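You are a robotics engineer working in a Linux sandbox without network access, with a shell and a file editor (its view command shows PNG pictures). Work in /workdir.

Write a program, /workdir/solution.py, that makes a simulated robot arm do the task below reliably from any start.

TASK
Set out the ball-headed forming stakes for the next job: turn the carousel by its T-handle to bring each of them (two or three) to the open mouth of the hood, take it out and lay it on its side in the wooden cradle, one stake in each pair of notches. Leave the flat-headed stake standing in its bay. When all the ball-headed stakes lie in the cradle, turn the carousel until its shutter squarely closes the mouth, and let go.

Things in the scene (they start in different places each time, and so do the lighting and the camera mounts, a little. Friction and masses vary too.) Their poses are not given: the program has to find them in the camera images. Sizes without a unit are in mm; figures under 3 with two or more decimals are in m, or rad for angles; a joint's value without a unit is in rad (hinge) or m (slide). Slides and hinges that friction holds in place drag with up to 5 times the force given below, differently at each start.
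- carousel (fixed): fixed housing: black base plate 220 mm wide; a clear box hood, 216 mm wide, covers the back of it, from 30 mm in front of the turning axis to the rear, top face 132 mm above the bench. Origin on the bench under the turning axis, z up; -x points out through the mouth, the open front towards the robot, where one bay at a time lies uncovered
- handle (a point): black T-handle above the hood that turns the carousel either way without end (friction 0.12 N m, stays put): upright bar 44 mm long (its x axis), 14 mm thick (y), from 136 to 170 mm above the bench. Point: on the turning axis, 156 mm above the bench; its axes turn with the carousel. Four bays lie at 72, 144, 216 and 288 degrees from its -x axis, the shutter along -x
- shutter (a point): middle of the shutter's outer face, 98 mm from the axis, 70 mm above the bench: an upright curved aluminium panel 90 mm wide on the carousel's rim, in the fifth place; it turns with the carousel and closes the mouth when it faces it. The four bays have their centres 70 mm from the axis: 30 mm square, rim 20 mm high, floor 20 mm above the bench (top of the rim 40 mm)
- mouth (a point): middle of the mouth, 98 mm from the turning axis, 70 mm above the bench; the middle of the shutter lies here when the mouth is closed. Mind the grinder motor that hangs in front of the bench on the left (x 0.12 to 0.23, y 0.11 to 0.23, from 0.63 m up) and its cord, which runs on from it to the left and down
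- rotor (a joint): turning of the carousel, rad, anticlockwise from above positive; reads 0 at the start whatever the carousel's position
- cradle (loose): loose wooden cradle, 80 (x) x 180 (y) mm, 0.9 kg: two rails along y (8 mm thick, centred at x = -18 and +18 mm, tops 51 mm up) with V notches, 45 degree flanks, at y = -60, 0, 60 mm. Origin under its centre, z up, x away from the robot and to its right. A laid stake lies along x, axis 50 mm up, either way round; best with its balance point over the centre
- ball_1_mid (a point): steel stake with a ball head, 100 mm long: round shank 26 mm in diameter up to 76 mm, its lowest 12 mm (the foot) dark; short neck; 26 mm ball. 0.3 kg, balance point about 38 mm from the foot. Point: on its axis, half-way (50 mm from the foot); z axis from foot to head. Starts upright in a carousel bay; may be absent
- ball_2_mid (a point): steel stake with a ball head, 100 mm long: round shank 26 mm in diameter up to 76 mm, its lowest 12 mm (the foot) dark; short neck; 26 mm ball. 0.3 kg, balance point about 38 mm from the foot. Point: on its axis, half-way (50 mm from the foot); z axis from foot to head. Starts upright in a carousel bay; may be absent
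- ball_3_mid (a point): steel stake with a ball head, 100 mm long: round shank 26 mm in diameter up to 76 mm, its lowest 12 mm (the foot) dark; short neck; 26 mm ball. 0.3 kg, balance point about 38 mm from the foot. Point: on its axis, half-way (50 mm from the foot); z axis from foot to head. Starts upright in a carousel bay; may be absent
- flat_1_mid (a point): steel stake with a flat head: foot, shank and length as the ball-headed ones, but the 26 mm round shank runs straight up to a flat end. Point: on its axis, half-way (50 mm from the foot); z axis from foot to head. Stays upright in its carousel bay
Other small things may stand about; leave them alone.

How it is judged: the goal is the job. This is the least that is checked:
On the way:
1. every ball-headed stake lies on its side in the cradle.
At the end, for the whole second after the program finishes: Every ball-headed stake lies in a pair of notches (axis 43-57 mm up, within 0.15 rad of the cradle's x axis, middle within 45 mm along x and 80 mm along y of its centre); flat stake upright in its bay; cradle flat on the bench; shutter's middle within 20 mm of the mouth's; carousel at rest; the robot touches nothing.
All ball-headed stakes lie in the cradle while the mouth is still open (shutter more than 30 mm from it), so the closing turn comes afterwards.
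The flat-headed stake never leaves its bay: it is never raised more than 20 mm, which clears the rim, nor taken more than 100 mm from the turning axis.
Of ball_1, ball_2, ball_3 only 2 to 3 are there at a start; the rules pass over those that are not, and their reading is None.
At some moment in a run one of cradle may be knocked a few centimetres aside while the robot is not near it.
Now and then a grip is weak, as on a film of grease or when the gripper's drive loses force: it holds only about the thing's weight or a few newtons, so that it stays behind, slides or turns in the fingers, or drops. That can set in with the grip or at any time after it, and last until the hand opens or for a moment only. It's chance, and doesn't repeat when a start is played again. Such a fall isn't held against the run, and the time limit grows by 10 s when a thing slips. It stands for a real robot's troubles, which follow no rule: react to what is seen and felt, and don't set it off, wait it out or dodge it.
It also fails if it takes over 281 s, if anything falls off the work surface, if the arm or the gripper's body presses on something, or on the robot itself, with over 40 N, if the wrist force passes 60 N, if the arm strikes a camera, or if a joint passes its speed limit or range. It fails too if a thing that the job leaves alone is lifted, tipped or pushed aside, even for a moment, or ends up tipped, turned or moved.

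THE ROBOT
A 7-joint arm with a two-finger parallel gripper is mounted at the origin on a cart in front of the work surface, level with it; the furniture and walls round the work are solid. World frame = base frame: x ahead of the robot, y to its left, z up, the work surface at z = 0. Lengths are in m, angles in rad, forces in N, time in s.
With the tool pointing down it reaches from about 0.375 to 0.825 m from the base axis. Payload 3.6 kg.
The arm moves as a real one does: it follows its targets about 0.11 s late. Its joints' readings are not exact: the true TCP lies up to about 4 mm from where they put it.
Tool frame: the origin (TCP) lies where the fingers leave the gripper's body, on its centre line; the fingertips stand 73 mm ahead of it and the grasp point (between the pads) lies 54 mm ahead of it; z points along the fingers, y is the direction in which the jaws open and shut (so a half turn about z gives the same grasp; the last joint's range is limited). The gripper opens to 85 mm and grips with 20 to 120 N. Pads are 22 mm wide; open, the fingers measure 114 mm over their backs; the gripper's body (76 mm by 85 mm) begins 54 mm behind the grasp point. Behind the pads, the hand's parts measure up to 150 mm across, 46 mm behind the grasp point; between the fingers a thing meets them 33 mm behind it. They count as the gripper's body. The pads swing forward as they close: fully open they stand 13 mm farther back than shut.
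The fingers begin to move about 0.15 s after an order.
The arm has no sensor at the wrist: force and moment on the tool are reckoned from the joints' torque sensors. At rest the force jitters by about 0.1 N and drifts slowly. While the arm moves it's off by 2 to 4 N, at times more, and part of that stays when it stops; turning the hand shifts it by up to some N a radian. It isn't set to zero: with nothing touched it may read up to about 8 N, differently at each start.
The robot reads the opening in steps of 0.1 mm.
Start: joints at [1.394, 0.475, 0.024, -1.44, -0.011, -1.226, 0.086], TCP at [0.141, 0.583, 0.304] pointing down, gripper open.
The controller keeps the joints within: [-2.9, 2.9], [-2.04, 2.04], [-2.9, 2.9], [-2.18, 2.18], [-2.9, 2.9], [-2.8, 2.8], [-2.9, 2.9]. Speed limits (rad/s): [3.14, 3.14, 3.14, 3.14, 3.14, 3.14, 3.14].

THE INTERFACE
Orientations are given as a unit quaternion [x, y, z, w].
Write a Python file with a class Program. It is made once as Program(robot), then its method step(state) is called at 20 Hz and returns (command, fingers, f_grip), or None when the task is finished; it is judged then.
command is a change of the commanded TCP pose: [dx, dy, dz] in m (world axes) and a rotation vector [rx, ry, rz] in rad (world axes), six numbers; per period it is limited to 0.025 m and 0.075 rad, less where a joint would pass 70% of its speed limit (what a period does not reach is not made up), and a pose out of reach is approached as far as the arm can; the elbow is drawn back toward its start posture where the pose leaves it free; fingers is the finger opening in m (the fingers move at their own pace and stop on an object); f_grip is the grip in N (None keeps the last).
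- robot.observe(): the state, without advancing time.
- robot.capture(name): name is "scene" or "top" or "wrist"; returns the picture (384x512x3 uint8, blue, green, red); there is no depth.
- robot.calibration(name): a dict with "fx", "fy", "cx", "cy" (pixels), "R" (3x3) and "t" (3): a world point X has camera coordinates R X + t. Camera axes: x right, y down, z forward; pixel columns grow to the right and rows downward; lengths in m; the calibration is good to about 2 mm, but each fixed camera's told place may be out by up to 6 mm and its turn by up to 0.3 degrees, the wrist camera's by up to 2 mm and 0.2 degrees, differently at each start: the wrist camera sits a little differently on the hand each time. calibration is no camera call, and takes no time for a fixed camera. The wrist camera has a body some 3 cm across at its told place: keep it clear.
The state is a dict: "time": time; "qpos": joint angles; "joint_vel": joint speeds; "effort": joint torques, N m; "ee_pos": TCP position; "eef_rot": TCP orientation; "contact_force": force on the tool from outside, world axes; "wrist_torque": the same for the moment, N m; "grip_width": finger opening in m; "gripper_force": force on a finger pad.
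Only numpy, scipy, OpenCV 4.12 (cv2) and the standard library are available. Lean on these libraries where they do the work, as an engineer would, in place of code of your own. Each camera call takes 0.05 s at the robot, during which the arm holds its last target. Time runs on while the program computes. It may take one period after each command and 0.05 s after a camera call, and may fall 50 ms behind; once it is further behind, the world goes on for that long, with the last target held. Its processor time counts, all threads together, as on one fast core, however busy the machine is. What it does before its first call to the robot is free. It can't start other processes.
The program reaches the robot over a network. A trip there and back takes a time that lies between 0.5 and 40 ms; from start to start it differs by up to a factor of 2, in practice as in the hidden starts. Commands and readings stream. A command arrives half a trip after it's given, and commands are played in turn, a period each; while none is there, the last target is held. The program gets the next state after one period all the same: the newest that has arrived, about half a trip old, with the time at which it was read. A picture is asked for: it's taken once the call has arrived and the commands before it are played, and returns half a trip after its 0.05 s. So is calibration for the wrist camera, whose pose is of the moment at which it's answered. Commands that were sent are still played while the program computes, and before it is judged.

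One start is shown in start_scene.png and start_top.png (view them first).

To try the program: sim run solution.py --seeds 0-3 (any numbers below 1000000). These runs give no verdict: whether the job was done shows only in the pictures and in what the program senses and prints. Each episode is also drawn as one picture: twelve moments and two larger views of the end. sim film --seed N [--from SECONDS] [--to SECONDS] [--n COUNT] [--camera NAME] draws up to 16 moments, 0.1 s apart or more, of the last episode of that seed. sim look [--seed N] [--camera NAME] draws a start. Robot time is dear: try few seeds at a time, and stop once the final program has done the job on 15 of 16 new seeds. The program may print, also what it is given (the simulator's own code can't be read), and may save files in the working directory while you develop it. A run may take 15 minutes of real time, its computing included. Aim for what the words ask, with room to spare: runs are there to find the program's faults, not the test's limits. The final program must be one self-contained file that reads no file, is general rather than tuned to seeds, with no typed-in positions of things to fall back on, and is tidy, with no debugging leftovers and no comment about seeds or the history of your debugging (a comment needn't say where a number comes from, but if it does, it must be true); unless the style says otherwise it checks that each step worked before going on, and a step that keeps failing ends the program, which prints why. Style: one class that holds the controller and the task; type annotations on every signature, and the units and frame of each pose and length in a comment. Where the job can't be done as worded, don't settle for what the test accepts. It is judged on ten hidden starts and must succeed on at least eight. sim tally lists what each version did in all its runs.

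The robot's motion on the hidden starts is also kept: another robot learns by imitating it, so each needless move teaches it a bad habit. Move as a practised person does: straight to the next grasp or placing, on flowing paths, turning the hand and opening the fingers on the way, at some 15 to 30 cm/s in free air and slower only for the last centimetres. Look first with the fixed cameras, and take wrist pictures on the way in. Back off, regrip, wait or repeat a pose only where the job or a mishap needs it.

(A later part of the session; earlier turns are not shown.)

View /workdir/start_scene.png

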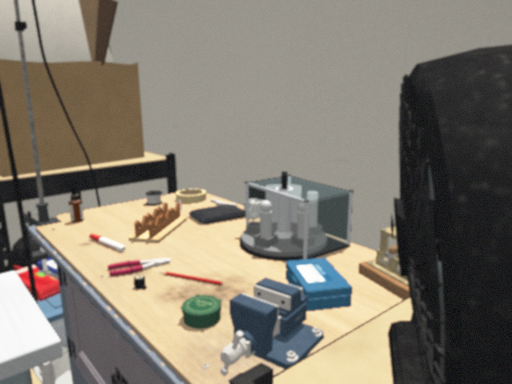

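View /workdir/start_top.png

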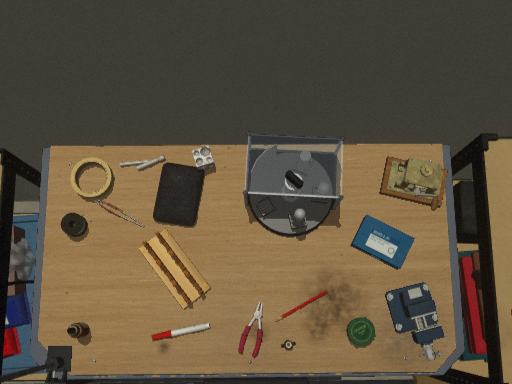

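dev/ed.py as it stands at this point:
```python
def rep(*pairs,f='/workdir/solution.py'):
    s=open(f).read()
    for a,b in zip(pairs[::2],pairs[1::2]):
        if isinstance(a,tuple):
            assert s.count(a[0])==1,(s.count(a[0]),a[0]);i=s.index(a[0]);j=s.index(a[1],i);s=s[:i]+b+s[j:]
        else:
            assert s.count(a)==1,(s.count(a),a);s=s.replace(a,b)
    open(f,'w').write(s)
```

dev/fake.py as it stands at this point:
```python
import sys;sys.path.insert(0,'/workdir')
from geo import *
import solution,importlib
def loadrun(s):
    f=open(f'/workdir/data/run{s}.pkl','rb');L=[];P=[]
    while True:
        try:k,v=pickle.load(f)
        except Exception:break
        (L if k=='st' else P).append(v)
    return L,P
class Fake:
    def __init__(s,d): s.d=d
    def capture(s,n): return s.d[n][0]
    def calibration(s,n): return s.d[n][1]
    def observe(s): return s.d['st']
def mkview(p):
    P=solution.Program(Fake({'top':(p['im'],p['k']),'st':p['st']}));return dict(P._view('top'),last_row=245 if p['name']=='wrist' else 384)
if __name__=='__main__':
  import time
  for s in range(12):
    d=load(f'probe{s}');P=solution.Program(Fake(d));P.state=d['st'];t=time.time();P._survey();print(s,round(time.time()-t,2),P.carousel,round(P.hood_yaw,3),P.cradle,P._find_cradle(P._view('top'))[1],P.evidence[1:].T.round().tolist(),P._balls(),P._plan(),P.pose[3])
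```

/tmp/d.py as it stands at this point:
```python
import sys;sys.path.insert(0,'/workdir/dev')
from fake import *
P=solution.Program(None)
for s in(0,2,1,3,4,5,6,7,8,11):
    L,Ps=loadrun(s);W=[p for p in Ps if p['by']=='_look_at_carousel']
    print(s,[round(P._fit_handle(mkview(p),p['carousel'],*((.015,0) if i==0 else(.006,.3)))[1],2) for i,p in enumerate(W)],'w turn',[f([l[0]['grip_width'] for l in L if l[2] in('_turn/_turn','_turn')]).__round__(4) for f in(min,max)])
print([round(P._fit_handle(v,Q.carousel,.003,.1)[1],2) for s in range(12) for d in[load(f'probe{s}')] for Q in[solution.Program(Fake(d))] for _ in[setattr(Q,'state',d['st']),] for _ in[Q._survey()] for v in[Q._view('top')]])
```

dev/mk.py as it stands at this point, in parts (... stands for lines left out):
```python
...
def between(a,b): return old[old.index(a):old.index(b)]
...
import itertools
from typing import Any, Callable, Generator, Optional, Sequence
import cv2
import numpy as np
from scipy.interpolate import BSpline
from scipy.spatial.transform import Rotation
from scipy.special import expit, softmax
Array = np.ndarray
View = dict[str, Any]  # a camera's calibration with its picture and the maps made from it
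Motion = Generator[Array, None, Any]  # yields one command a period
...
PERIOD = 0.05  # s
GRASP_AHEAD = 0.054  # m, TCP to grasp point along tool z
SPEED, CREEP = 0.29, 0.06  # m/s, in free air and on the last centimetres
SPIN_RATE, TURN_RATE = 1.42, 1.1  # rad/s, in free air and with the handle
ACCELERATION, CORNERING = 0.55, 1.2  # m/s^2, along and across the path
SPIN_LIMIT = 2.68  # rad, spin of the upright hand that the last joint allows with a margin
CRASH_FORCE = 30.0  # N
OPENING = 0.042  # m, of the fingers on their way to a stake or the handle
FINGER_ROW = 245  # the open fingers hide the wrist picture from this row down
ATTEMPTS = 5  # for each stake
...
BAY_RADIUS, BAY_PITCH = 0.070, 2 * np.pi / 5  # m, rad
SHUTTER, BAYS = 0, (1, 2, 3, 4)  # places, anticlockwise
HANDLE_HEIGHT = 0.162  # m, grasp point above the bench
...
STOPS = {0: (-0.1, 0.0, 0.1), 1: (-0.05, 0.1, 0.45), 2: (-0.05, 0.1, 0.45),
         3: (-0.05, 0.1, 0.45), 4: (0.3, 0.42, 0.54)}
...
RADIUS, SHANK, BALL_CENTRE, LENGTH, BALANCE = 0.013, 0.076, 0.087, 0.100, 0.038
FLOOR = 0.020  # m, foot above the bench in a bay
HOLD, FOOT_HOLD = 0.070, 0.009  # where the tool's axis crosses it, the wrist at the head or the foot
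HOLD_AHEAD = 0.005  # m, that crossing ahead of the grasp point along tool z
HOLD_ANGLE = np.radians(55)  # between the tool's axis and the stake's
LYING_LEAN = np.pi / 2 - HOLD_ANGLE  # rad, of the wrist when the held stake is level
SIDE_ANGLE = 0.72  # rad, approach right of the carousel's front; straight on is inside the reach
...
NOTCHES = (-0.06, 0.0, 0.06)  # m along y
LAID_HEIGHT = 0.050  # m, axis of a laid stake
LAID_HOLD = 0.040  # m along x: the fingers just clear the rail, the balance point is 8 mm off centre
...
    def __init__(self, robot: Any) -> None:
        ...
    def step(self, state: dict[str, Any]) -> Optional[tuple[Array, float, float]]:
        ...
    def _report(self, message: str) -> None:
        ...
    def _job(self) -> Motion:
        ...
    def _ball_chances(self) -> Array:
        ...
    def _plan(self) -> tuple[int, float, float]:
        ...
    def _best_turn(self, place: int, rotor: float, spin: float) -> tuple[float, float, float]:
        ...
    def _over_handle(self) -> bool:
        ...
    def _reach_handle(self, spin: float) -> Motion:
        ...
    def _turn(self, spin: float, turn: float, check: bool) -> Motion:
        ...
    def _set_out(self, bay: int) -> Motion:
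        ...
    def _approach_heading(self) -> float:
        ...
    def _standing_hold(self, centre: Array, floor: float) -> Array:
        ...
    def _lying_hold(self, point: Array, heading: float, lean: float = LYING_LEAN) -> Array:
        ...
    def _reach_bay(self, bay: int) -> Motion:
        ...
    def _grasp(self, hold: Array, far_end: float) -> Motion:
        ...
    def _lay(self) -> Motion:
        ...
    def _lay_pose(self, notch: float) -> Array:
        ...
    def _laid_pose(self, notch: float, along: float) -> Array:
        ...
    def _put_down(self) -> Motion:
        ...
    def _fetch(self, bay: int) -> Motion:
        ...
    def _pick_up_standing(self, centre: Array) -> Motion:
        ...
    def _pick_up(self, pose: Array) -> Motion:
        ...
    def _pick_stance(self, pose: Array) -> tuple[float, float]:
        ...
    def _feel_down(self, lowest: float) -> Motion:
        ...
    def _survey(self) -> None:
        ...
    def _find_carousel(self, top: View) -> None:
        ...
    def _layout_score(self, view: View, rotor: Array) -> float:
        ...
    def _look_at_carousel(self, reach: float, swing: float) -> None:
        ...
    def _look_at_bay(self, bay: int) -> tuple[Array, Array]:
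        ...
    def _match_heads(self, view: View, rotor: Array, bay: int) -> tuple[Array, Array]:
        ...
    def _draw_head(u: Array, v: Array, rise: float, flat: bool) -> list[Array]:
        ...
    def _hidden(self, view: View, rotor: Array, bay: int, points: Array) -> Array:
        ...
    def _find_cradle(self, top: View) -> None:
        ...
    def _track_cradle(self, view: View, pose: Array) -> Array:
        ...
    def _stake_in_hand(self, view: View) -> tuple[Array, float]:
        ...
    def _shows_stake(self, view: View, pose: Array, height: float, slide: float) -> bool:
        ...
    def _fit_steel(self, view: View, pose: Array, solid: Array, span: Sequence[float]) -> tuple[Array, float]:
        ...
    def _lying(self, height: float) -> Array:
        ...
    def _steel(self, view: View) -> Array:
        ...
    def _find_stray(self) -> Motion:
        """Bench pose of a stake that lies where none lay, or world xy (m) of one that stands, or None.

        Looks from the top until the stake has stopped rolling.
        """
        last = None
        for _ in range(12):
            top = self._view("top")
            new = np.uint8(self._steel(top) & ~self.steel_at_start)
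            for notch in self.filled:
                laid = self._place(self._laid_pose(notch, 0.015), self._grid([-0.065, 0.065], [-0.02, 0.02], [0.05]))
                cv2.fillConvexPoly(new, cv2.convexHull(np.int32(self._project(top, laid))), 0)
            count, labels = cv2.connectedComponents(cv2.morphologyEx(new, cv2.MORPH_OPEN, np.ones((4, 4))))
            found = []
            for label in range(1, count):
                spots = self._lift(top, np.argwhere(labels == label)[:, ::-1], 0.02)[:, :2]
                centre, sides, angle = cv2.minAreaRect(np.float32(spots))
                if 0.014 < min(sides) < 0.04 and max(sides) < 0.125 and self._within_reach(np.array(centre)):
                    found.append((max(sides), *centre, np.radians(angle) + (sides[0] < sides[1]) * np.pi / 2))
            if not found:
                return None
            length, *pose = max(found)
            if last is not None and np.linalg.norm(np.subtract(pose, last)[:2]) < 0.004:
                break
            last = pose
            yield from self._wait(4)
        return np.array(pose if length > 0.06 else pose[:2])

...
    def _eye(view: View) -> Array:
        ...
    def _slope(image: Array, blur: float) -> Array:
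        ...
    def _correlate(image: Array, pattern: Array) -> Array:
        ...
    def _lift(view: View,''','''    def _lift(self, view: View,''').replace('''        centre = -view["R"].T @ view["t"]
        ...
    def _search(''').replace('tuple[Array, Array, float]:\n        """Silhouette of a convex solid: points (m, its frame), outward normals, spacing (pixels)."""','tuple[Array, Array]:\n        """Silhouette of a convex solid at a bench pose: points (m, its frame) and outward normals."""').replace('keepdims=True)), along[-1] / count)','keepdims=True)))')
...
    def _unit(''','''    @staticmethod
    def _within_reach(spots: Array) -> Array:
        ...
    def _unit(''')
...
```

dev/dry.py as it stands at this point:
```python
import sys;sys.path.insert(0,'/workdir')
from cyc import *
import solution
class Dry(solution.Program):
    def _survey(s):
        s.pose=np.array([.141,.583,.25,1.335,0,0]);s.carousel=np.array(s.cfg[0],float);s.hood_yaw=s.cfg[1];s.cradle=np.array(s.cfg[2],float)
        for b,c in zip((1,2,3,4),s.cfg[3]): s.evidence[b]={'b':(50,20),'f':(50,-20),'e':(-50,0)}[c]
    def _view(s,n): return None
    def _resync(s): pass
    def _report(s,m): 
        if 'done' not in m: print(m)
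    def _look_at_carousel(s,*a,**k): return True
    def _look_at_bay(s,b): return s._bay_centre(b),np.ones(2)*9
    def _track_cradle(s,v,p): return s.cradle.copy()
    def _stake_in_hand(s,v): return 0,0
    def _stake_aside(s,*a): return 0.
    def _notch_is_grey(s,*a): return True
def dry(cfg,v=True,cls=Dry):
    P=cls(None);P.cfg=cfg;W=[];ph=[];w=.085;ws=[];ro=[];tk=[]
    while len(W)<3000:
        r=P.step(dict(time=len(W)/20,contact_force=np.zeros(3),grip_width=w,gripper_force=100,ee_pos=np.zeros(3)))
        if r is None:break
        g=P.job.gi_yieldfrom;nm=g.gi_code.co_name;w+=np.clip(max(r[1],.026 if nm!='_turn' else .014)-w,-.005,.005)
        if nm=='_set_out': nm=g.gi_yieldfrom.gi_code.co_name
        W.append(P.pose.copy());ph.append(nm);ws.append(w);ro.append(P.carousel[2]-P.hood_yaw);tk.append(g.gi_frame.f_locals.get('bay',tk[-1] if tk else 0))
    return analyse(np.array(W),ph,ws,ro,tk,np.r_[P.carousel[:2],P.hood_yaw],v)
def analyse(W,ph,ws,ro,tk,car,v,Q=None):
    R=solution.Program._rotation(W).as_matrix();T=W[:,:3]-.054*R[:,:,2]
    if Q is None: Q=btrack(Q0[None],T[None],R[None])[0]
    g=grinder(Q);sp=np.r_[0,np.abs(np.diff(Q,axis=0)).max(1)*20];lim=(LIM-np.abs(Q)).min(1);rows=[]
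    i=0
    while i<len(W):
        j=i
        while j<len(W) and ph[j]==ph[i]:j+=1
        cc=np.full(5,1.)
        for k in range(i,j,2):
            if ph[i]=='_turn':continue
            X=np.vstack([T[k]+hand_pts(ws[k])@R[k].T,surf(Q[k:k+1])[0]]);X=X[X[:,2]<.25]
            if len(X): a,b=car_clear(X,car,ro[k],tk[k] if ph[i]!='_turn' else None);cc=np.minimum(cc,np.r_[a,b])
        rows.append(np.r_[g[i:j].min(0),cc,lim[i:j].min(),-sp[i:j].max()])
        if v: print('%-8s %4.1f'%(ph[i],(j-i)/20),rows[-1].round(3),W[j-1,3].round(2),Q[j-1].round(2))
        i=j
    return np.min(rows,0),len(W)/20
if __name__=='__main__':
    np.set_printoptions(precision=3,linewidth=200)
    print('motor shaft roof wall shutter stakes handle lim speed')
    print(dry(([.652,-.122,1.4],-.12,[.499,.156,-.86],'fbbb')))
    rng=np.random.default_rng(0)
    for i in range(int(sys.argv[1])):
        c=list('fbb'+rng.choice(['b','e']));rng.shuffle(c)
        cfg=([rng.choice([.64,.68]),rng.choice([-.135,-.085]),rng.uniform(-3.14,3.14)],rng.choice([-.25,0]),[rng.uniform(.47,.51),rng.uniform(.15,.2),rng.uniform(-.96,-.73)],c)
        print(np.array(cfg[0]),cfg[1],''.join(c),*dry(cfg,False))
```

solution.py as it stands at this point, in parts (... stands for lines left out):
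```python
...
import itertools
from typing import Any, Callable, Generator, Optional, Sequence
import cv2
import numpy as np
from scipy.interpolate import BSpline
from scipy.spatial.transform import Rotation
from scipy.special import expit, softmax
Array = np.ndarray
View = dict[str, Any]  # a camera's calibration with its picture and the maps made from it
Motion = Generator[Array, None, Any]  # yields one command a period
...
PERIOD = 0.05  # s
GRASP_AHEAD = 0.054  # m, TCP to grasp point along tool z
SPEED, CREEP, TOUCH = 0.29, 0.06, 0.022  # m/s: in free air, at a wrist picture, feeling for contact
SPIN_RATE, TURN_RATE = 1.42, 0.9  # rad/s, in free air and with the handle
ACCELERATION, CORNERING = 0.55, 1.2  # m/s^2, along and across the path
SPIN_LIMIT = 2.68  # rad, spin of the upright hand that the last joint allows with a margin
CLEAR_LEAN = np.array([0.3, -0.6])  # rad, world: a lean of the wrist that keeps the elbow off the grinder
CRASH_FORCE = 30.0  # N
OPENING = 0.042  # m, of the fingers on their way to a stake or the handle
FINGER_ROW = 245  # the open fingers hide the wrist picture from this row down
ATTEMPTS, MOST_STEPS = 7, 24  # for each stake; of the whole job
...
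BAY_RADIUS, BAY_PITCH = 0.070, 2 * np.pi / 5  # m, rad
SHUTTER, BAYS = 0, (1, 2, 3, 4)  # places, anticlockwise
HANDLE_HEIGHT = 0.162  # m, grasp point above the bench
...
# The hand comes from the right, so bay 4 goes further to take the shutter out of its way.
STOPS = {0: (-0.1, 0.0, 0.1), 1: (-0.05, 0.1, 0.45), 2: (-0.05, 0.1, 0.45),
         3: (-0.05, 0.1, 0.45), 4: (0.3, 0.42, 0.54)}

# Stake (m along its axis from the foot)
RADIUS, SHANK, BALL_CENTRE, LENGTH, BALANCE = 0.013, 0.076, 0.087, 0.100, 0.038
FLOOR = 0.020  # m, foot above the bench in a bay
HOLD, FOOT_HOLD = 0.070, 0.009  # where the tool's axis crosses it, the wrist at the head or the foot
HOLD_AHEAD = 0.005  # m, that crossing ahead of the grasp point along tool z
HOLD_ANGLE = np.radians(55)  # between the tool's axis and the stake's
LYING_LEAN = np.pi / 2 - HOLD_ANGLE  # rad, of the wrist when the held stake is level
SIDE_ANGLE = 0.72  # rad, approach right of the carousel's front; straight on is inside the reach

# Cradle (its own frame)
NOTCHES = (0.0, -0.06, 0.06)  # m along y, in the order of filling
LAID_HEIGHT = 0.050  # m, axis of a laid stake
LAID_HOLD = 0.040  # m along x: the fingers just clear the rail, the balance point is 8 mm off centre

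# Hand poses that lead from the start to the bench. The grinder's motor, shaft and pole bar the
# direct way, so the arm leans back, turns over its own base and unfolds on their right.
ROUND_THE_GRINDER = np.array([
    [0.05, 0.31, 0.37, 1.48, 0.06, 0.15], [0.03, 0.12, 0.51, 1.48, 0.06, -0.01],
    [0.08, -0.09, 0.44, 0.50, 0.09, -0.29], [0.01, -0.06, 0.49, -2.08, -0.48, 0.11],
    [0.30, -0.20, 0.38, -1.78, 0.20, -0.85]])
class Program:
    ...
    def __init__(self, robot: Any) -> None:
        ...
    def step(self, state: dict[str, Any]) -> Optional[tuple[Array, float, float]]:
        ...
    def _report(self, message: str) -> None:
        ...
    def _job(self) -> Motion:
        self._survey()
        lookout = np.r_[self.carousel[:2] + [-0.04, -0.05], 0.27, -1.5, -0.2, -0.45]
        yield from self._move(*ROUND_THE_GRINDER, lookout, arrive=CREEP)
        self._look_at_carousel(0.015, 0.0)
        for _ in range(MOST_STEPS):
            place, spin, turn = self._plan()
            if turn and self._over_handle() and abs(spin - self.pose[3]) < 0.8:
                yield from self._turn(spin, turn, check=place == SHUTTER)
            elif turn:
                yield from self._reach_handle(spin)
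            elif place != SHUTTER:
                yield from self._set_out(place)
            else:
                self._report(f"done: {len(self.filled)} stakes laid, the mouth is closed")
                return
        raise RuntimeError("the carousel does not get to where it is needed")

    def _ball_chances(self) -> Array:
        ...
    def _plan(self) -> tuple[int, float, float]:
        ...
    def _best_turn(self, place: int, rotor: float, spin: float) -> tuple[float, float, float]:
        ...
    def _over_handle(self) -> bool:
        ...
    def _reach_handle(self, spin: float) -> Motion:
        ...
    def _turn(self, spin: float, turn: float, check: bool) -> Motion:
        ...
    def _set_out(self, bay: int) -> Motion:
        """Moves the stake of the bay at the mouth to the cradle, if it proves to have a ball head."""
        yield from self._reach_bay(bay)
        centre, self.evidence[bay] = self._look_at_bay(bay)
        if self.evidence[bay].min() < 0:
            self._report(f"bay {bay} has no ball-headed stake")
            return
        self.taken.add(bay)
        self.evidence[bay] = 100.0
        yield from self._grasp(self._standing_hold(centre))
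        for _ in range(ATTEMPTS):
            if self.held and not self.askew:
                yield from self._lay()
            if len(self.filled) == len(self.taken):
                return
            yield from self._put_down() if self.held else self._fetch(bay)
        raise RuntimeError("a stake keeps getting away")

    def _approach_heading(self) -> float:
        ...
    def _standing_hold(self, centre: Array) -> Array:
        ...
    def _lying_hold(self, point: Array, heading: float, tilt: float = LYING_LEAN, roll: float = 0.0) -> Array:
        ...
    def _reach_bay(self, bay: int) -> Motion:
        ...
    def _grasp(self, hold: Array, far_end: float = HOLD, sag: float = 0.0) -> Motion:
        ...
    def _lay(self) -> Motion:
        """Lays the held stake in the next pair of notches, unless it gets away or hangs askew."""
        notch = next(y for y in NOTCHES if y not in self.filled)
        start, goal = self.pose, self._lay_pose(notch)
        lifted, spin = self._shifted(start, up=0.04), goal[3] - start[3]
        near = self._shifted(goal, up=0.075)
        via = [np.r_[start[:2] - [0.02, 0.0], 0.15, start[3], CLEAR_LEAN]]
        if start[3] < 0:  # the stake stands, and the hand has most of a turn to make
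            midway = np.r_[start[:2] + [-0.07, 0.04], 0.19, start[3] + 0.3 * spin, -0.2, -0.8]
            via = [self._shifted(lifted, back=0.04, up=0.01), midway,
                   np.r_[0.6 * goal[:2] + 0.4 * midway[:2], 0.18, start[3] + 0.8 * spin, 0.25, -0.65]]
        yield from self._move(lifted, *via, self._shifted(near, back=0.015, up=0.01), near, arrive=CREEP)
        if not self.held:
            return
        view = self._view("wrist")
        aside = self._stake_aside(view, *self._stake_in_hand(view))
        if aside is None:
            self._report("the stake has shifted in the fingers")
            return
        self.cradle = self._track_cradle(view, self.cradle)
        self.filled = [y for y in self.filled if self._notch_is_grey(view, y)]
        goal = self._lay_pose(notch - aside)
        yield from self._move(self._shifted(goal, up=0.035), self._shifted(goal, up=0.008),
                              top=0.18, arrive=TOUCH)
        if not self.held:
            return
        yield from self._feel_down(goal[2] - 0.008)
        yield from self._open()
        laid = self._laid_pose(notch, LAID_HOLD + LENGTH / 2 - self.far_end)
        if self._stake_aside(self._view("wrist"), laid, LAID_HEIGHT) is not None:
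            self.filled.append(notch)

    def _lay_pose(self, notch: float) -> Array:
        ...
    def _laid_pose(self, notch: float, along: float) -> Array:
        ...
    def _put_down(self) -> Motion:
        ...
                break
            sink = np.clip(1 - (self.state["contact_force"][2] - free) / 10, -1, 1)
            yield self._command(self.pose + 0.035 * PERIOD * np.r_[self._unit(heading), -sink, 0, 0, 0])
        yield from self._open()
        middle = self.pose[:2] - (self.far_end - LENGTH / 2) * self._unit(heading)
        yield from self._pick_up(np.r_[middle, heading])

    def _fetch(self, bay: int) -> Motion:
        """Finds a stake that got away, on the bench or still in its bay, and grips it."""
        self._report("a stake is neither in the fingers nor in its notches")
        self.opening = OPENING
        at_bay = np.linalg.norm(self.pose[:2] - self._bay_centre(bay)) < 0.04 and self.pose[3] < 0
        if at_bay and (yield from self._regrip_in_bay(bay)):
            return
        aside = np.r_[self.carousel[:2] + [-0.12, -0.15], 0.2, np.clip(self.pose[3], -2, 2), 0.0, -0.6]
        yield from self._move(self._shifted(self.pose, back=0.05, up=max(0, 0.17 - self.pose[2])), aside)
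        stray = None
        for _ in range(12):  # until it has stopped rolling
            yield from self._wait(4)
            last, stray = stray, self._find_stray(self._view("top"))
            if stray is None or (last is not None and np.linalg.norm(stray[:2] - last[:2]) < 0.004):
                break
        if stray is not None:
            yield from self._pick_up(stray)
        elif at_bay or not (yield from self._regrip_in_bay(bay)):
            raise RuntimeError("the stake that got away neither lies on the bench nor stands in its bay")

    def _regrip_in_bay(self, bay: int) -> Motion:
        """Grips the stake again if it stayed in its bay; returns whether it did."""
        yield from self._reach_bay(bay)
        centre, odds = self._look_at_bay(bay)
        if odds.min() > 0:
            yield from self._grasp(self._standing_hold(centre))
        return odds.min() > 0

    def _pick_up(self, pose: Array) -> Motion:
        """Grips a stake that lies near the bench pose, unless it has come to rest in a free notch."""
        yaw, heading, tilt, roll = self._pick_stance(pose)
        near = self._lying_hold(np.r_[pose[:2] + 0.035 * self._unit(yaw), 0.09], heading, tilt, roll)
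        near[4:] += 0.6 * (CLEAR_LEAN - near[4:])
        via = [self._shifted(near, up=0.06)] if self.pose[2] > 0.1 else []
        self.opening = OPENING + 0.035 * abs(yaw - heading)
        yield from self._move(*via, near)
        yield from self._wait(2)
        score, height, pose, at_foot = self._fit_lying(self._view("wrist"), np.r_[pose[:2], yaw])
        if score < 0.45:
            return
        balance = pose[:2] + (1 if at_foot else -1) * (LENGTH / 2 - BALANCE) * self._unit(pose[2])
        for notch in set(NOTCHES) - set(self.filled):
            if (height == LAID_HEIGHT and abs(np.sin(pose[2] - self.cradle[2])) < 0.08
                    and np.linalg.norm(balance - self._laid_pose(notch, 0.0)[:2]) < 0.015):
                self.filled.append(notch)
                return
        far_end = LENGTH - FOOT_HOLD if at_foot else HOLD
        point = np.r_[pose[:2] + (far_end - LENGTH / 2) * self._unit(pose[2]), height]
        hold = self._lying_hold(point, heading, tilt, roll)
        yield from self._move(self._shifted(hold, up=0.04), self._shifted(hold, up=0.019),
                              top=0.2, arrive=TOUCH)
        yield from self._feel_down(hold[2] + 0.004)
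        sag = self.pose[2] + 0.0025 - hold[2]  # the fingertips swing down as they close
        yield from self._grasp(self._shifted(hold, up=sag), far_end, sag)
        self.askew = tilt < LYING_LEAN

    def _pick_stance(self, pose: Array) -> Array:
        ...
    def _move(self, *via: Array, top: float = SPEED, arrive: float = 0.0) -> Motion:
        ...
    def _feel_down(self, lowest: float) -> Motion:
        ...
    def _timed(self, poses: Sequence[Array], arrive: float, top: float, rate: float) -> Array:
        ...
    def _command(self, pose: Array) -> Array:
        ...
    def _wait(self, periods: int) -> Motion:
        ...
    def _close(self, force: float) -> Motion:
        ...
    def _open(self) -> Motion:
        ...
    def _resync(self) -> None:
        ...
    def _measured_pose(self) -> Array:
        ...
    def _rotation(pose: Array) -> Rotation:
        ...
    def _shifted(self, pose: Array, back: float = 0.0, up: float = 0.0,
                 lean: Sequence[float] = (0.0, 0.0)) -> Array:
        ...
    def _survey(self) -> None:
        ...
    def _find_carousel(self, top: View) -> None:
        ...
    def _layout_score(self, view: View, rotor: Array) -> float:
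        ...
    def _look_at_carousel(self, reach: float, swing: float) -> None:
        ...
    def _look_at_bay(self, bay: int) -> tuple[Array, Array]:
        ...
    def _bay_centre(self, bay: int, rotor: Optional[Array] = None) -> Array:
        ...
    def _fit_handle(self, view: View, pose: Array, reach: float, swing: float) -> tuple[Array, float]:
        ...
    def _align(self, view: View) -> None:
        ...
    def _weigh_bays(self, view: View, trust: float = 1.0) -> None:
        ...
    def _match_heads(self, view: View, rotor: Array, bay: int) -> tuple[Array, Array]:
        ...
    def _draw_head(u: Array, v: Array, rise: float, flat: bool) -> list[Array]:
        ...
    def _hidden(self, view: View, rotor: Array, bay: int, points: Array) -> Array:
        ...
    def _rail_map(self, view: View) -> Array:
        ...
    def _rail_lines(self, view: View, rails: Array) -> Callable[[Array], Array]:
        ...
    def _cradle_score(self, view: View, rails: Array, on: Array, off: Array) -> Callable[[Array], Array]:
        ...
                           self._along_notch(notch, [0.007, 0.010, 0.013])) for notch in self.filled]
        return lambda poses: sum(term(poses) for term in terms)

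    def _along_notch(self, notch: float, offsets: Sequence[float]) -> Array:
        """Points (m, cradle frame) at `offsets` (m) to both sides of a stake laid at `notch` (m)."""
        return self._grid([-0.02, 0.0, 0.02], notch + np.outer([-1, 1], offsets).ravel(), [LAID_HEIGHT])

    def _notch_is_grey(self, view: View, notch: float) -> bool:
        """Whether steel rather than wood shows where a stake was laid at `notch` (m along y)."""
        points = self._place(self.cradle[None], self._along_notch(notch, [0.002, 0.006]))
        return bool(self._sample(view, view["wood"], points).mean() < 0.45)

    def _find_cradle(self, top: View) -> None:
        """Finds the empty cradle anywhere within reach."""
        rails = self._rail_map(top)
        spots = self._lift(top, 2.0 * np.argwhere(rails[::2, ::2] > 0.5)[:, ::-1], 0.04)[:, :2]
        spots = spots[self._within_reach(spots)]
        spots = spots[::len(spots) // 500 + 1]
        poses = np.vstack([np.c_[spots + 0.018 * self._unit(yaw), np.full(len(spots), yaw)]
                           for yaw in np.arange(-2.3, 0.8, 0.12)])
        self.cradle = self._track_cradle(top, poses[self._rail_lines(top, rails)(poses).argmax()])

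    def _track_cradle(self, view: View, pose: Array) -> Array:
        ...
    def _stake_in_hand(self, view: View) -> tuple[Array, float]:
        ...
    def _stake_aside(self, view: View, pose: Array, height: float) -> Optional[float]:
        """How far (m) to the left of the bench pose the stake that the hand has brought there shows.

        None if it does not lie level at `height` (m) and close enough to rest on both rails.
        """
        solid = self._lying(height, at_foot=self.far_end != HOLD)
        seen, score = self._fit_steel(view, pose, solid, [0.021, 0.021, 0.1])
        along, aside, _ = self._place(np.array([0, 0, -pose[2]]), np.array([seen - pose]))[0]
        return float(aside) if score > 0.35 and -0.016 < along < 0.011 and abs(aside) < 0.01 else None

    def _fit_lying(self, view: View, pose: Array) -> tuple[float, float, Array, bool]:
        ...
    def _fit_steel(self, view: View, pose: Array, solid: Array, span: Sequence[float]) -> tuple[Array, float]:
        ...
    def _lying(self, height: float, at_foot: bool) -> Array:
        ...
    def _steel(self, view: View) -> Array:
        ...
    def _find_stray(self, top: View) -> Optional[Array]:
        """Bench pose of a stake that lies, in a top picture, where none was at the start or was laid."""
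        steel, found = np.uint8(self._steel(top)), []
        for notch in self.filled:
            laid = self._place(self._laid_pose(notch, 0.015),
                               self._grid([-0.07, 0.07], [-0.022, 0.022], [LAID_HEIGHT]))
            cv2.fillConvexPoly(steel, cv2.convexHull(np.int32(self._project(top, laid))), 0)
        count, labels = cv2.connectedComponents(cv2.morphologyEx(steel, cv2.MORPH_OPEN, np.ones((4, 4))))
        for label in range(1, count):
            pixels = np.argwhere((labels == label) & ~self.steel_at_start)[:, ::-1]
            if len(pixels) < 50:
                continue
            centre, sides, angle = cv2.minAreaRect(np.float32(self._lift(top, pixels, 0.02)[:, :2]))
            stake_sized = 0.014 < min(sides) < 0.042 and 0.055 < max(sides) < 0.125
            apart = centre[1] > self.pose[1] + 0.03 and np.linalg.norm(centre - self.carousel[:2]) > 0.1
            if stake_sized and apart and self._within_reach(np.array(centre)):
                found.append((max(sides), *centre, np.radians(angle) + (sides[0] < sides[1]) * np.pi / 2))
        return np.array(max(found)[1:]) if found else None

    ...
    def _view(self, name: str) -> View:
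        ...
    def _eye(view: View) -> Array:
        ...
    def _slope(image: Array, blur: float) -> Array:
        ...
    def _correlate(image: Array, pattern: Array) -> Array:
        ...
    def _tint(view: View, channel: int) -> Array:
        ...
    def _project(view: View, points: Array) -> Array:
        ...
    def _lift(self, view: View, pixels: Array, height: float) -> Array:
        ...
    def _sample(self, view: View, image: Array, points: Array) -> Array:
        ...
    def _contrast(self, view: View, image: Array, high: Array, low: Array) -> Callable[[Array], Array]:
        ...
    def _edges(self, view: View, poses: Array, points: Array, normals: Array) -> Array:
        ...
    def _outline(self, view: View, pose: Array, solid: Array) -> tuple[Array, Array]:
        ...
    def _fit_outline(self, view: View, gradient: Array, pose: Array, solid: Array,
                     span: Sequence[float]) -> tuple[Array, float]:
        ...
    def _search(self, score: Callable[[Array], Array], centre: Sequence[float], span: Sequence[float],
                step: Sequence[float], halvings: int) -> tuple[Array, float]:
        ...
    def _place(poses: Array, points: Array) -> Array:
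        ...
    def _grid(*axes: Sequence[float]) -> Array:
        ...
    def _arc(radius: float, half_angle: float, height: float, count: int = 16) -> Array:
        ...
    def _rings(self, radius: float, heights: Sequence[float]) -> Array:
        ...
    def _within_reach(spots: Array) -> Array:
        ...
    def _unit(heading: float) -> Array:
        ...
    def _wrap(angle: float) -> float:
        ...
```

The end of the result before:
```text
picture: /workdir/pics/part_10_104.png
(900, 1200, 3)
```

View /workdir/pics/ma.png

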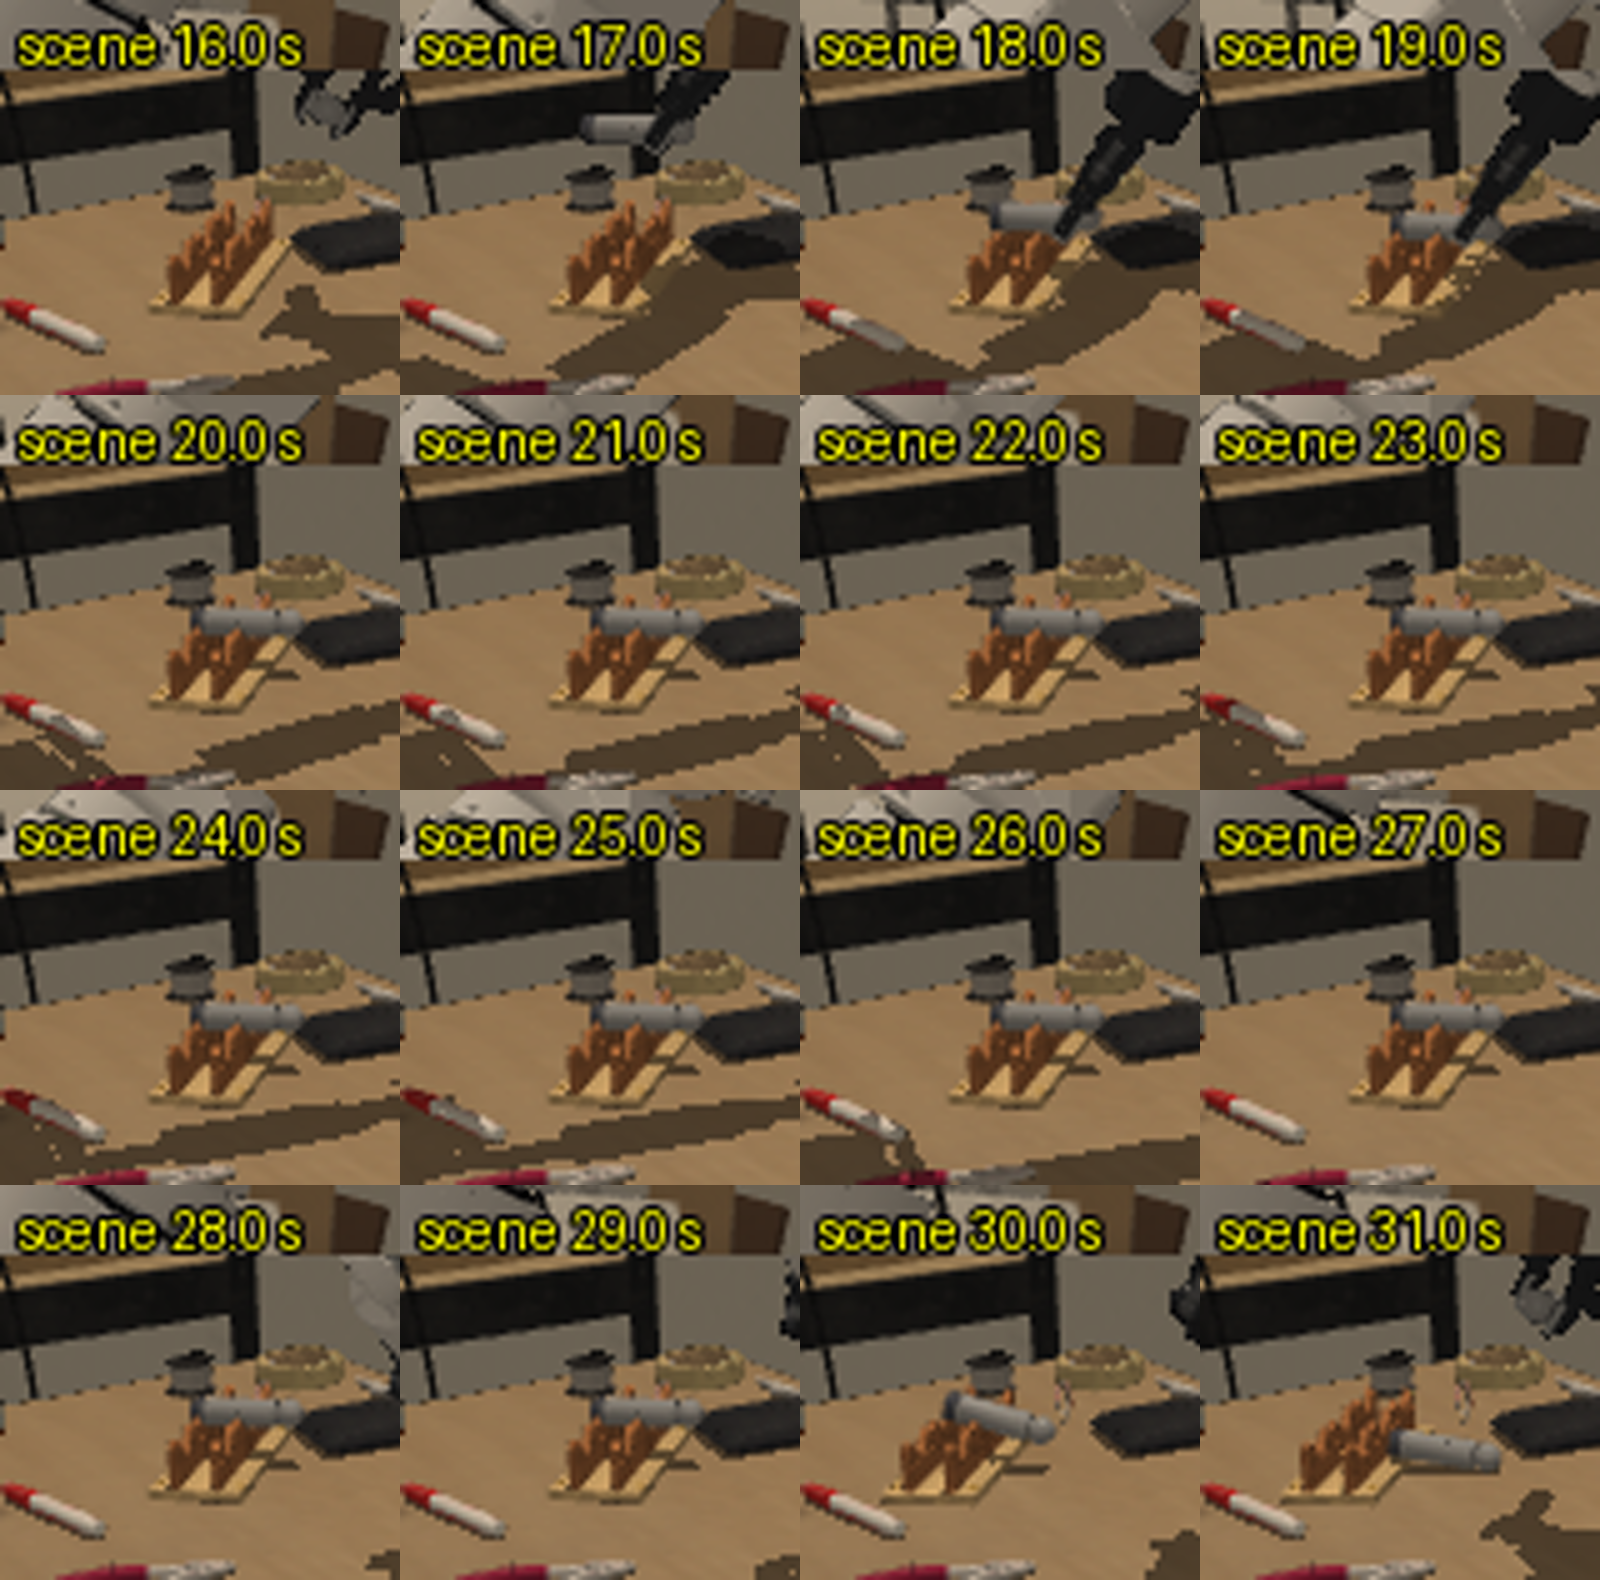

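```bash
cd /workdir && export OMP_NUM_THREADS=1; cp solution.py dev/v3.py; cat > /tmp/e.py <<'E'
import sys;sys.path.insert(0,'/workdir/dev')
from ed import rep
rep('HOLD, FOOT_HOLD = 0.070, 0.009','HOLD, FOOT_HOLD = 0.076, 0.008','HOLD_AHEAD = 0.005','HOLD_AHEAD = 0.009',
'LAID_HOLD = 0.040  # m along x: the fingers just clear the rail, the balance point is 8 mm off centre','LAID_HOLD = HOLD - BALANCE  # m along x: the balance point is central, the fingers just clear the rail')
E
python3 /tmp/e.py; python3 dev/dry.py 8 | tail -27 | grep -v -e _turn -e _reach_h; cat > /tmp/d.py <<'E'
import sys;sys.path.insert(0,'/workdir/dev')
from fake import *
np.set_printoptions(precision=3)
P=solution.Program(None);ims=[]
for v,s,d in[(26,1,1),(26,3,3),(26,5,5),(26,7,7),(27,6,6),(29,8,108),(30,4,4),(32,11,11)]:
    L,Ps=loadrun(d);im=cv2.imread(f'pics/film_{v}_{s}.png');im=cv2.resize(im[-450:,600:],(512,384),interpolation=cv2.INTER_AREA);im=np.uint8(np.clip(cv2.GaussianBlur(im,(0,0),.6)+np.random.randn(384,512,3)*2,0,255))
    view=mkview(dict(Ps[0],im=im));P.filled=Ps[-1]['filled'];c=Ps[-1]['cradle'];out=[]
    for e in([0,0,0],[.03,.03,.1],[-.04,.02,-.1]):
        try: P.cradle=P._track_cradle(view,c+e);out.append((P.cradle-c,[round(float(P._sample(view,view['wood'],P._place(P.cradle[None],P._along_notch(y,[.002,.006]))).mean()),2) for y in P.filled]))
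        except RuntimeError as x: out.append('lost')
    print(s,P.filled,*out)
E
python3 /tmp/d.py
```

```text
_move     6.3 [ 0.014  0.074  0.123  0.128  0.131  0.133  0.116  0.299 -1.408] -1.5 [-0.57  0.52  0.22 -1.34  0.4  -1.3   1.01]
_reach_bay  2.8 [ 0.056  0.067  0.01   0.065  0.08   0.04   0.007  0.192 -1.139] -2.57 [-0.73  0.53  0.07 -1.99  1.39 -0.87  0.79]
_grasp    0.9 [ 0.131  0.104  0.02   0.041  0.126  0.031  0.037  0.193 -0.232] -2.57 [-0.71  0.63  0.12 -1.97  1.49 -0.8   0.69]
_lay      5.4 [ 0.087  0.059  0.015  0.044  0.122  0.036  0.029  0.207 -1.032] 2.28 [-0.24  0.79  0.47 -1.58  0.2  -1.17 -2.23]
_reach_bay  2.1 [ 0.047  0.024  0.01   0.065  0.08   0.04   0.007  0.202 -1.251] -2.57 [-0.68  0.54  0.01 -1.98  1.41 -0.9   0.79]
_grasp    0.9 [ 0.123  0.1    0.02   0.041  0.109  0.031  0.043  0.202 -0.223] -2.57 [-0.67  0.63  0.07 -1.97  1.5  -0.83  0.69]
_lay      5.4 [ 0.08   0.066  0.015  0.044  0.114  0.036  0.034  0.214 -1.072] 2.28 [-0.3   0.73  0.43 -1.71  0.22 -1.13 -2.33]
_reach_bay  3.4 [ 0.043  0.036  0.01   0.049  0.039  0.04   0.007  0.256 -1.096] -2.57 [-0.66  0.57 -0.07 -1.92  1.39 -0.96  0.81]
_grasp    0.9 [ 0.129  0.099  0.015  0.025  0.018  0.044  0.047  0.256 -0.195] -2.57 [-0.68  0.65  0.03 -1.92  1.47 -0.86  0.72]
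_lay      5.4 [ 0.093  0.052  0.009  0.029  0.023  0.046  0.041  0.26  -0.995] 2.28 [-0.18  0.86  0.5  -1.43  0.17 -1.23 -2.15]
(array([ 0.014,  0.02 ,  0.009,  0.025,  0.018,  0.031,  0.007,  0.192, -1.408]), 54.0)
[ 0.64  -0.135 -3.036] -0.25 bfbe [ 0.014  0.016  0.01   0.038  0.036  0.029  0.007  0.139 -1.416] 42.85
[ 0.64  -0.085 -3.123] -0.25 fbbe [ 0.013  0.003  0.01   0.036  0.08   0.027  0.007  0.081 -1.52 ] 39.2
[ 0.68  -0.135 -0.486] -0.25 bfeb [ 0.014  0.018  0.009  0.021  0.016  0.028  0.007  0.195 -1.679] 39.75
[ 0.68  -0.135  3.122] 0.0 efbb [ 0.014  0.029  0.01   0.028  0.021  0.034  0.007  0.233 -1.413] 38.8
[ 0.64  -0.085  0.159] 0.0 bbfe [ 0.013  0.004  0.01   0.039  0.035  0.033  0.007  0.168 -1.868] 41.75
[ 0.68  -0.085 -1.119] 0.0 bbfb [ 0.013  0.005  0.01   0.026  0.019  0.033  0.007  0.249 -1.428] 47.75
[ 0.64  -0.135  2.089] -0.25 bbfe [ 0.009  0.017  0.01   0.038  0.036  0.029  0.007  0.128 -1.41 ] 41.3
[ 0.64  -0.085  1.861] -0.25 bfeb [ 0.013 -0.     0.009  0.02   0.014  0.027  0.007  0.087 -1.744] 38.45
1 [-0.06, 0.0, 0.06] (array([ 0.023,  0.019, -0.013]), [0.27, 0.23, 0.26]) (array([ 0.023,  0.019, -0.002]), [0.27, 0.23, 0.25]) (array([ 0.022,  0.017, -0.005]), [0.28, 0.24, 0.24])
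3 [-0.06, 0.0] (array([0.018, 0.005, 0.012]), [0.15, 0.14]) (array([0.017, 0.003, 0.018]), [0.15, 0.14]) (array([0.017, 0.003, 0.027]), [0.15, 0.14])
5 [-0.06, 0.0, 0.06] (array([ 0.027,  0.007, -0.003]), [0.17, 0.21, 0.23]) (array([ 0.026,  0.006, -0.015]), [0.19, 0.21, 0.22]) (array([ 0.026,  0.005, -0.005]), [0.19, 0.21, 0.21])
7 [-0.06, 0.0] (array([0.029, 0.005, 0.   ]), [0.14, 0.13]) (array([ 0.03 ,  0.006, -0.003]), [0.14, 0.12]) (array([0.03 , 0.006, 0.008]), [0.14, 0.13])
6 [0.0, -0.06, 0.06] (array([0.025, 0.005, 0.   ]), [0.1, 0.03, 0.08]) (array([ 0.025,  0.005, -0.002]), [0.1, 0.03, 0.08]) (array([0.025, 0.005, 0.002]), [0.1, 0.03, 0.08])
8 [0.0, -0.06] (array([0.028, 0.005, 0.   ]), [0.6, 0.21]) (array([ 0.028,  0.005, -0.007]), [0.6, 0.21]) (array([ 0.033,  0.008, -0.005]), [0.6, 0.22])
4 [0.0, -0.06] (array([ 0.023,  0.008, -0.032]), [0.15, 0.12]) (array([ 0.025,  0.01 , -0.04 ]), [0.15, 0.12]) (array([ 0.025,  0.01 , -0.035]), [0.15, 0.12])
11 [0.0, -0.06] (array([ 0.019,  0.008, -0.013]), [0.13, 0.17]) (array([ 0.018,  0.009, -0.019]), [0.13, 0.17]) (array([ 0.018,  0.008, -0.019]), [0.13, 0.17])
```

```bash
cd /workdir && export OMP_NUM_THREADS=1; cat > /tmp/e.py <<'E'
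import sys;sys.path.insert(0,'/workdir/dev')
from ed import rep
rep('''            else:
                self._report(f"done''','''            else:
                self._look_at_cradle(self._view("top"))  # a knock may have thrown a stake out
                if len(self.filled) < len(self.taken):
                    yield from self._fill_notches(None)
                    yield from self._move(self._shifted(self.pose, back=0.06, up=0.02))
                self._report(f"done''',
'''        yield from self._grasp(self._standing_hold(centre))
        for _ in range(ATTEMPTS):''','''        yield from self._grasp(self._standing_hold(centre))
        yield from self._fill_notches(bay)

    def _fill_notches(self, bay: Optional[int]) -> Motion:
        """Sees to it that all stakes taken so far lie in the cradle; the last came from `bay`."""
        for _ in range(ATTEMPTS):''',
'''        self.cradle = self._track_cradle(view, self.cradle)
        self.filled = [y for y in self.filled if self._notch_is_grey(view, y)]
''','''        self._look_at_cradle(view)
''',
('    def _notch_is_grey(','    def _find_cradle'),'''    def _look_at_cradle(self, view: View) -> None:
        """Follows the cradle, and counts a notch as free again if wood shows in place of its stake."""
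        self.cradle = self._track_cradle(view, self.cradle)
        for notch in list(self.filled):
            points = self._place(self.cradle[None], self._along_notch(notch, [0.002, 0.006]))
            if self._sample(view, view["wood"], points).mean() > 0.45:
                self.filled.remove(notch)

''','def _fetch(self, bay: int)','def _fetch(self, bay: Optional[int])',
'''        at_bay = np.linalg.norm(self.pose[:2] - self._bay_centre(bay)) < 0.04 and self.pose[3] < 0
        if at_bay and (yield from self._regrip_in_bay(bay)):
            return
''','''        if bay and np.linalg.norm(self.pose[:2] - self._bay_centre(bay)) < 0.04 and self.pose[3] < 0:
            if (yield from self._regrip_in_bay(bay)):
                return
            bay = None
''','elif at_bay or not (yield from self._regrip_in_bay(bay)):','elif not (bay and (yield from self._regrip_in_bay(bay))):',
'''            last, stray = stray, self._find_stray(self._view("top"))''','''            top = self._view("top")
            self._look_at_cradle(top)
            last, stray = stray, self._find_stray(top)''',
'up=0.019),','up=0.016),','hold[2] + 0.004)','hold[2] + 0.001)','-0.016 < along < 0.011','-0.016 < along < 0.012',
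'self._grid([-0.07, 0.07], [-0.022, 0.022], [LAID_HEIGHT])','self._grid([-0.065, 0.065], [-0.02, 0.02], [LAID_HEIGHT])','self._laid_pose(notch, 0.015)','self._laid_pose(notch, 0.008)')
rep('    def _notch_is_grey(s,*a): return True','    def _look_at_cradle(s,*a): pass',f='/workdir/dev/dry.py')
E
python3 /tmp/e.py; python3 -m pyflakes solution.py; awk 'length>110' solution.py; cat > /tmp/d.py <<'E'
import sys;sys.path.insert(0,'/workdir/dev')
from dry import *
np.set_printoptions(precision=3,linewidth=200,suppress=True)
rng=np.random.default_rng(5);R=[];C=[]
for i in range(110):
    c=list('fbb'+rng.choice(['b','e']));rng.shuffle(c);a=rng.uniform(0,6.28);k=rng.uniform(0,.05)
    cfg=([rng.uniform(.64,.685),rng.uniform(-.14,-.085),rng.uniform(-3.14,3.14)],rng.uniform(-.25,0),[rng.uniform(.472,.505)+k*np.cos(a),rng.uniform(.15,.205)+k*np.sin(a),rng.uniform(-1.,-.7)],c)
    R.append(dry(cfg,False)[0]);C.append(cfg)
R=np.array(R);print(np.percentile(R,[0,3,10,50],axis=0))
for i in np.argsort(R[:,0])[:3]: print(C[i]);dry(C[i])
E
python3 /tmp/d.py | grep -v -e _grasp | cut -c1-150
```

```text
[[ 0.004  0.003  0.009  0.014  0.015  0.026  0.007  0.098 -2.033]
 [ 0.01   0.005  0.009  0.021  0.015  0.028  0.007  0.108 -1.95 ]
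 [ 0.013  0.008  0.009  0.021  0.016  0.028  0.007  0.14  -1.834]
 [ 0.013  0.014  0.01   0.026  0.019  0.031  0.007  0.196 -1.456]]
([0.669431110889089, -0.09873244073638364, -1.6586940842873614], -0.2165403567743207, [np.float64(0.47389757475030037), np.float64(0.2380477302807581)
_move     6.4 [ 0.013  0.074  0.534  0.537  0.521  0.493  0.556  0.299 -1.409] -1.5 [-0.53  0.53  0.23 -1.32  0.39 -1.28  1.06]
_reach_handle  0.8 [ 0.067  0.051  0.04   0.098  0.092  0.062  0.013  0.866 -1.212] -1.66 [-0.2   0.74  0.14 -1.12  0.02 -1.42  1.57]
_turn     2.0 [ 0.038  0.039  1.     1.     1.     1.     1.     0.855 -1.022] -1.37 [-0.14  0.68  0.11 -1.32 -0.08 -1.14  1.35]
_reach_bay  1.8 [ 0.039  0.044  0.01   0.058  0.068  0.04   0.007  0.144 -1.691] -2.6 [-0.77  0.5   0.22 -2.04  1.46 -0.74  0.79]
_fill_notches  5.3 [ 0.048  0.044  0.015  0.04   0.041  0.033  0.043  0.178 -1.038] 2.22 [-0.14  0.75  0.48 -1.67  0.28 -1.04 -2.13]
_reach_handle  1.9 [ 0.025  0.043  0.041  0.066  0.077  0.063  0.014  0.508 -0.65 ] 1.77 [-0.22  0.73  0.18 -1.13 -0.01 -1.42 -1.84]
_turn     3.1 [ 0.039  0.021  1.     1.     1.     1.     1.     0.861 -1.019] 0.51 [-0.02  0.72 -0.11 -1.27  0.08 -1.16 -0.64]
_reach_bay  2.8 [ 0.051  0.024  0.01   0.058  0.08   0.04   0.007  0.181 -1.242] -2.6 [-0.58  0.53 -0.03 -2.    1.51 -0.86  0.78]
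_fill_notches  5.3 [ 0.034  0.048  0.015  0.04   0.127  0.033  0.028  0.201 -1.076] 2.22 [-0.17  0.68  0.42 -1.81  0.34 -1.   -2.24]
_reach_handle  1.9 [ 0.004  0.039  0.04   0.075  0.093  0.061  0.013  0.37  -1.316] 0.51 [-0.11  0.77 -0.04 -1.07  0.13 -1.44 -0.67]
_turn     3.1 [ 0.05   0.014  1.     1.     1.     1.     1.     0.899 -1.037] -0.74 [ 0.01  0.74 -0.17 -1.25  0.12 -1.16  0.58]
_reach_bay  2.0 [ 0.052  0.018  0.01   0.058  0.08   0.04   0.007  0.173 -1.456] -2.6 [-0.62  0.52  0.02 -2.01  1.5  -0.83  0.78]
_fill_notches  5.3 [ 0.054  0.035  0.015  0.04   0.111  0.033  0.033  0.196 -0.996] 2.22 [-0.08  0.82  0.49 -1.51  0.24 -1.11 -2.05]
_reach_handle  2.0 [ 0.044  0.034  0.047  0.069  0.098  0.066  0.018  0.474 -0.583] 2.4 [-0.27  0.72  0.28 -1.15 -0.07 -1.42 -2.43]
_turn     5.2 [ 0.038  0.01   1.     1.     1.     1.     1.     0.475 -1.011] -0.22 [-0.09  0.77 -0.07 -1.06  0.15 -1.45  0.04]
([0.652246396788094, -0.12544213078560573, 1.7034194967833147], -0.10577549955989446, [np.float64(0.4979513540361419), np.float64(0.22707618222315146)
_move     6.3 [ 0.014  0.074  0.123  0.129  0.141  0.13   0.12   0.299 -1.408] -1.5 [-0.58  0.52  0.22 -1.33  0.4  -1.3   1.01]
_reach_handle  0.8 [ 0.067  0.059  0.041  0.095  0.095  0.061  0.014  0.857 -0.948] -1.44 [-0.25  0.71  0.17 -1.17 -0.   -1.41  1.32]
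_turn     4.0 [ 0.037  0.047  1.     1.     1.     1.     1.     0.751 -1.031] 0.62 [-0.32  0.63  0.32 -1.42 -0.21 -1.12 -0.59]
_reach_bay  2.8 [ 0.056  0.067  0.01   0.066  0.08   0.04   0.007  0.204 -1.116] -2.57 [-0.74  0.53  0.07 -1.98  1.38 -0.88  0.8 ]
_fill_notches  5.3 [ 0.06   0.048  0.015  0.045  0.126  0.037  0.029  0.217 -1.013] 2.17 [-0.17  0.77  0.49 -1.63  0.27 -1.06 -2.1 ]
_reach_handle  1.9 [ 0.031  0.047  0.044  0.055  0.093  0.064  0.014  0.552 -1.134] 0.62 [-0.16  0.74 -0.   -1.13  0.1  -1.42 -0.81]
_turn     3.1 [ 0.037  0.034  1.     1.     1.     1.     1.     0.787 -1.045] 1.88 [-0.24  0.64  0.2  -1.39 -0.13 -1.12 -1.9 ]
_reach_bay  3.6 [ 0.042  0.057  0.01   0.066  0.068  0.04   0.007  0.22  -1.1  ] -2.57 [-0.65  0.55 -0.04 -1.96  1.41 -0.93  0.79]
_fill_notches  5.3 [ 0.048  0.053  0.015  0.045  0.041  0.037  0.044  0.228 -1.053] 2.17 [-0.21  0.7   0.44 -1.78  0.32 -1.01 -2.21]
_reach_handle  3.0 [ 0.009  0.031  0.045  0.068  0.069  0.067  0.016  0.407 -1.325] -1.26 [-0.05  0.79 -0.23 -1.08  0.26 -1.44  0.98]
_turn     3.5 [ 0.037  0.017  1.     1.     1.     1.     1.     0.811 -1.062] -0.11 [-0.26  0.7   0.18 -1.16 -0.01 -1.42 -0.01]
([0.6484453723105533, -0.09472113900801826, -2.1524104211122], -0.14872533678471012, [np.float64(0.45137558321592197), np.float64(0.24093408054239068)
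_move     6.3 [ 0.013  0.074  0.514  0.517  0.546  0.479  0.529  0.299 -1.412] -1.5 [-0.54  0.49  0.22 -1.39  0.41 -1.26  1.03]
_reach_handle  1.0 [ 0.049  0.045  0.044  0.094  0.094  0.064  0.015  0.798 -1.59 ] -2.15 [-0.15  0.7   0.05 -1.18  0.08 -1.39  2.02]
_turn     2.1 [ 0.03   0.027  1.     1.     1.     1.     1.     0.441 -1.013] -2.56 [-0.04  0.67 -0.06 -1.36  0.04 -1.12  2.46]
_reach_bay  1.6 [ 0.033  0.028  0.01   0.061  0.08   0.04   0.007  0.114 -1.988] -2.57 [-0.84  0.49  0.27 -2.07  1.4  -0.76  0.78]
_fill_notches  5.5 [ 0.04   0.037  0.015  0.042  0.127  0.035  0.029  0.144 -1.028] 2.39 [-0.09  0.76  0.48 -1.65  0.23 -1.11 -2.21]
_reach_handle  2.0 [ 0.009  0.035  0.044  0.062  0.095  0.064  0.014  0.528 -1.156] 0.58 [-0.1   0.72 -0.05 -1.16  0.14 -1.4  -0.75]
_turn     3.1 [ 0.033  0.015  1.     1.     1.     1.     1.     0.826 -1.022] -0.68 [ 0.03  0.7  -0.19 -1.33  0.13 -1.13  0.51]
_reach_bay  2.0 [ 0.034  0.018  0.01   0.061  0.08   0.04   0.007  0.156 -1.381] -2.57 [-0.63  0.52 -0.01 -2.02  1.46 -0.88  0.76]
_fill_notches  5.5 [ 0.029  0.041  0.015  0.042  0.113  0.035  0.033  0.171 -1.06 ] 2.39 [-0.13  0.7   0.42 -1.78  0.28 -1.07 -2.32]
_reach_handle  1.9 [ 0.013  0.04   0.047  0.074  0.098  0.066  0.018  0.385 -0.577] 2.46 [-0.25  0.68  0.23 -1.22 -0.03 -1.38 -2.51]
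_turn     2.8 [ 0.022  0.026  1.     1.     1.     1.     1.     0.388 -0.997] 1.53 [-0.04  0.67 -0.06 -1.36  0.04 -1.12 -1.63]
_reach_bay  3.4 [ 0.033  0.028  0.01   0.048  0.038  0.04   0.007  0.206 -1.072] -2.57 [-0.61  0.55 -0.08 -1.97  1.44 -0.94  0.77]
_fill_notches  5.5 [ 0.042  0.026  0.009  0.028  0.022  0.046  0.04   0.213 -0.993] 2.39 [-0.02  0.83  0.49 -1.5   0.21 -1.17 -2.13]
_reach_handle  2.0 [ 0.023  0.026  0.044  0.062  0.097  0.064  0.015  0.683 -0.59 ] 1.53 [-0.17  0.7   0.1  -1.19  0.05 -1.39 -1.64]
_turn     4.1 [ 0.028  0.015  1.     1.     1.     1.     1.     0.801 -1.009] -0.15 [-0.09  0.72 -0.06 -1.15  0.15 -1.41 -0.03]
```

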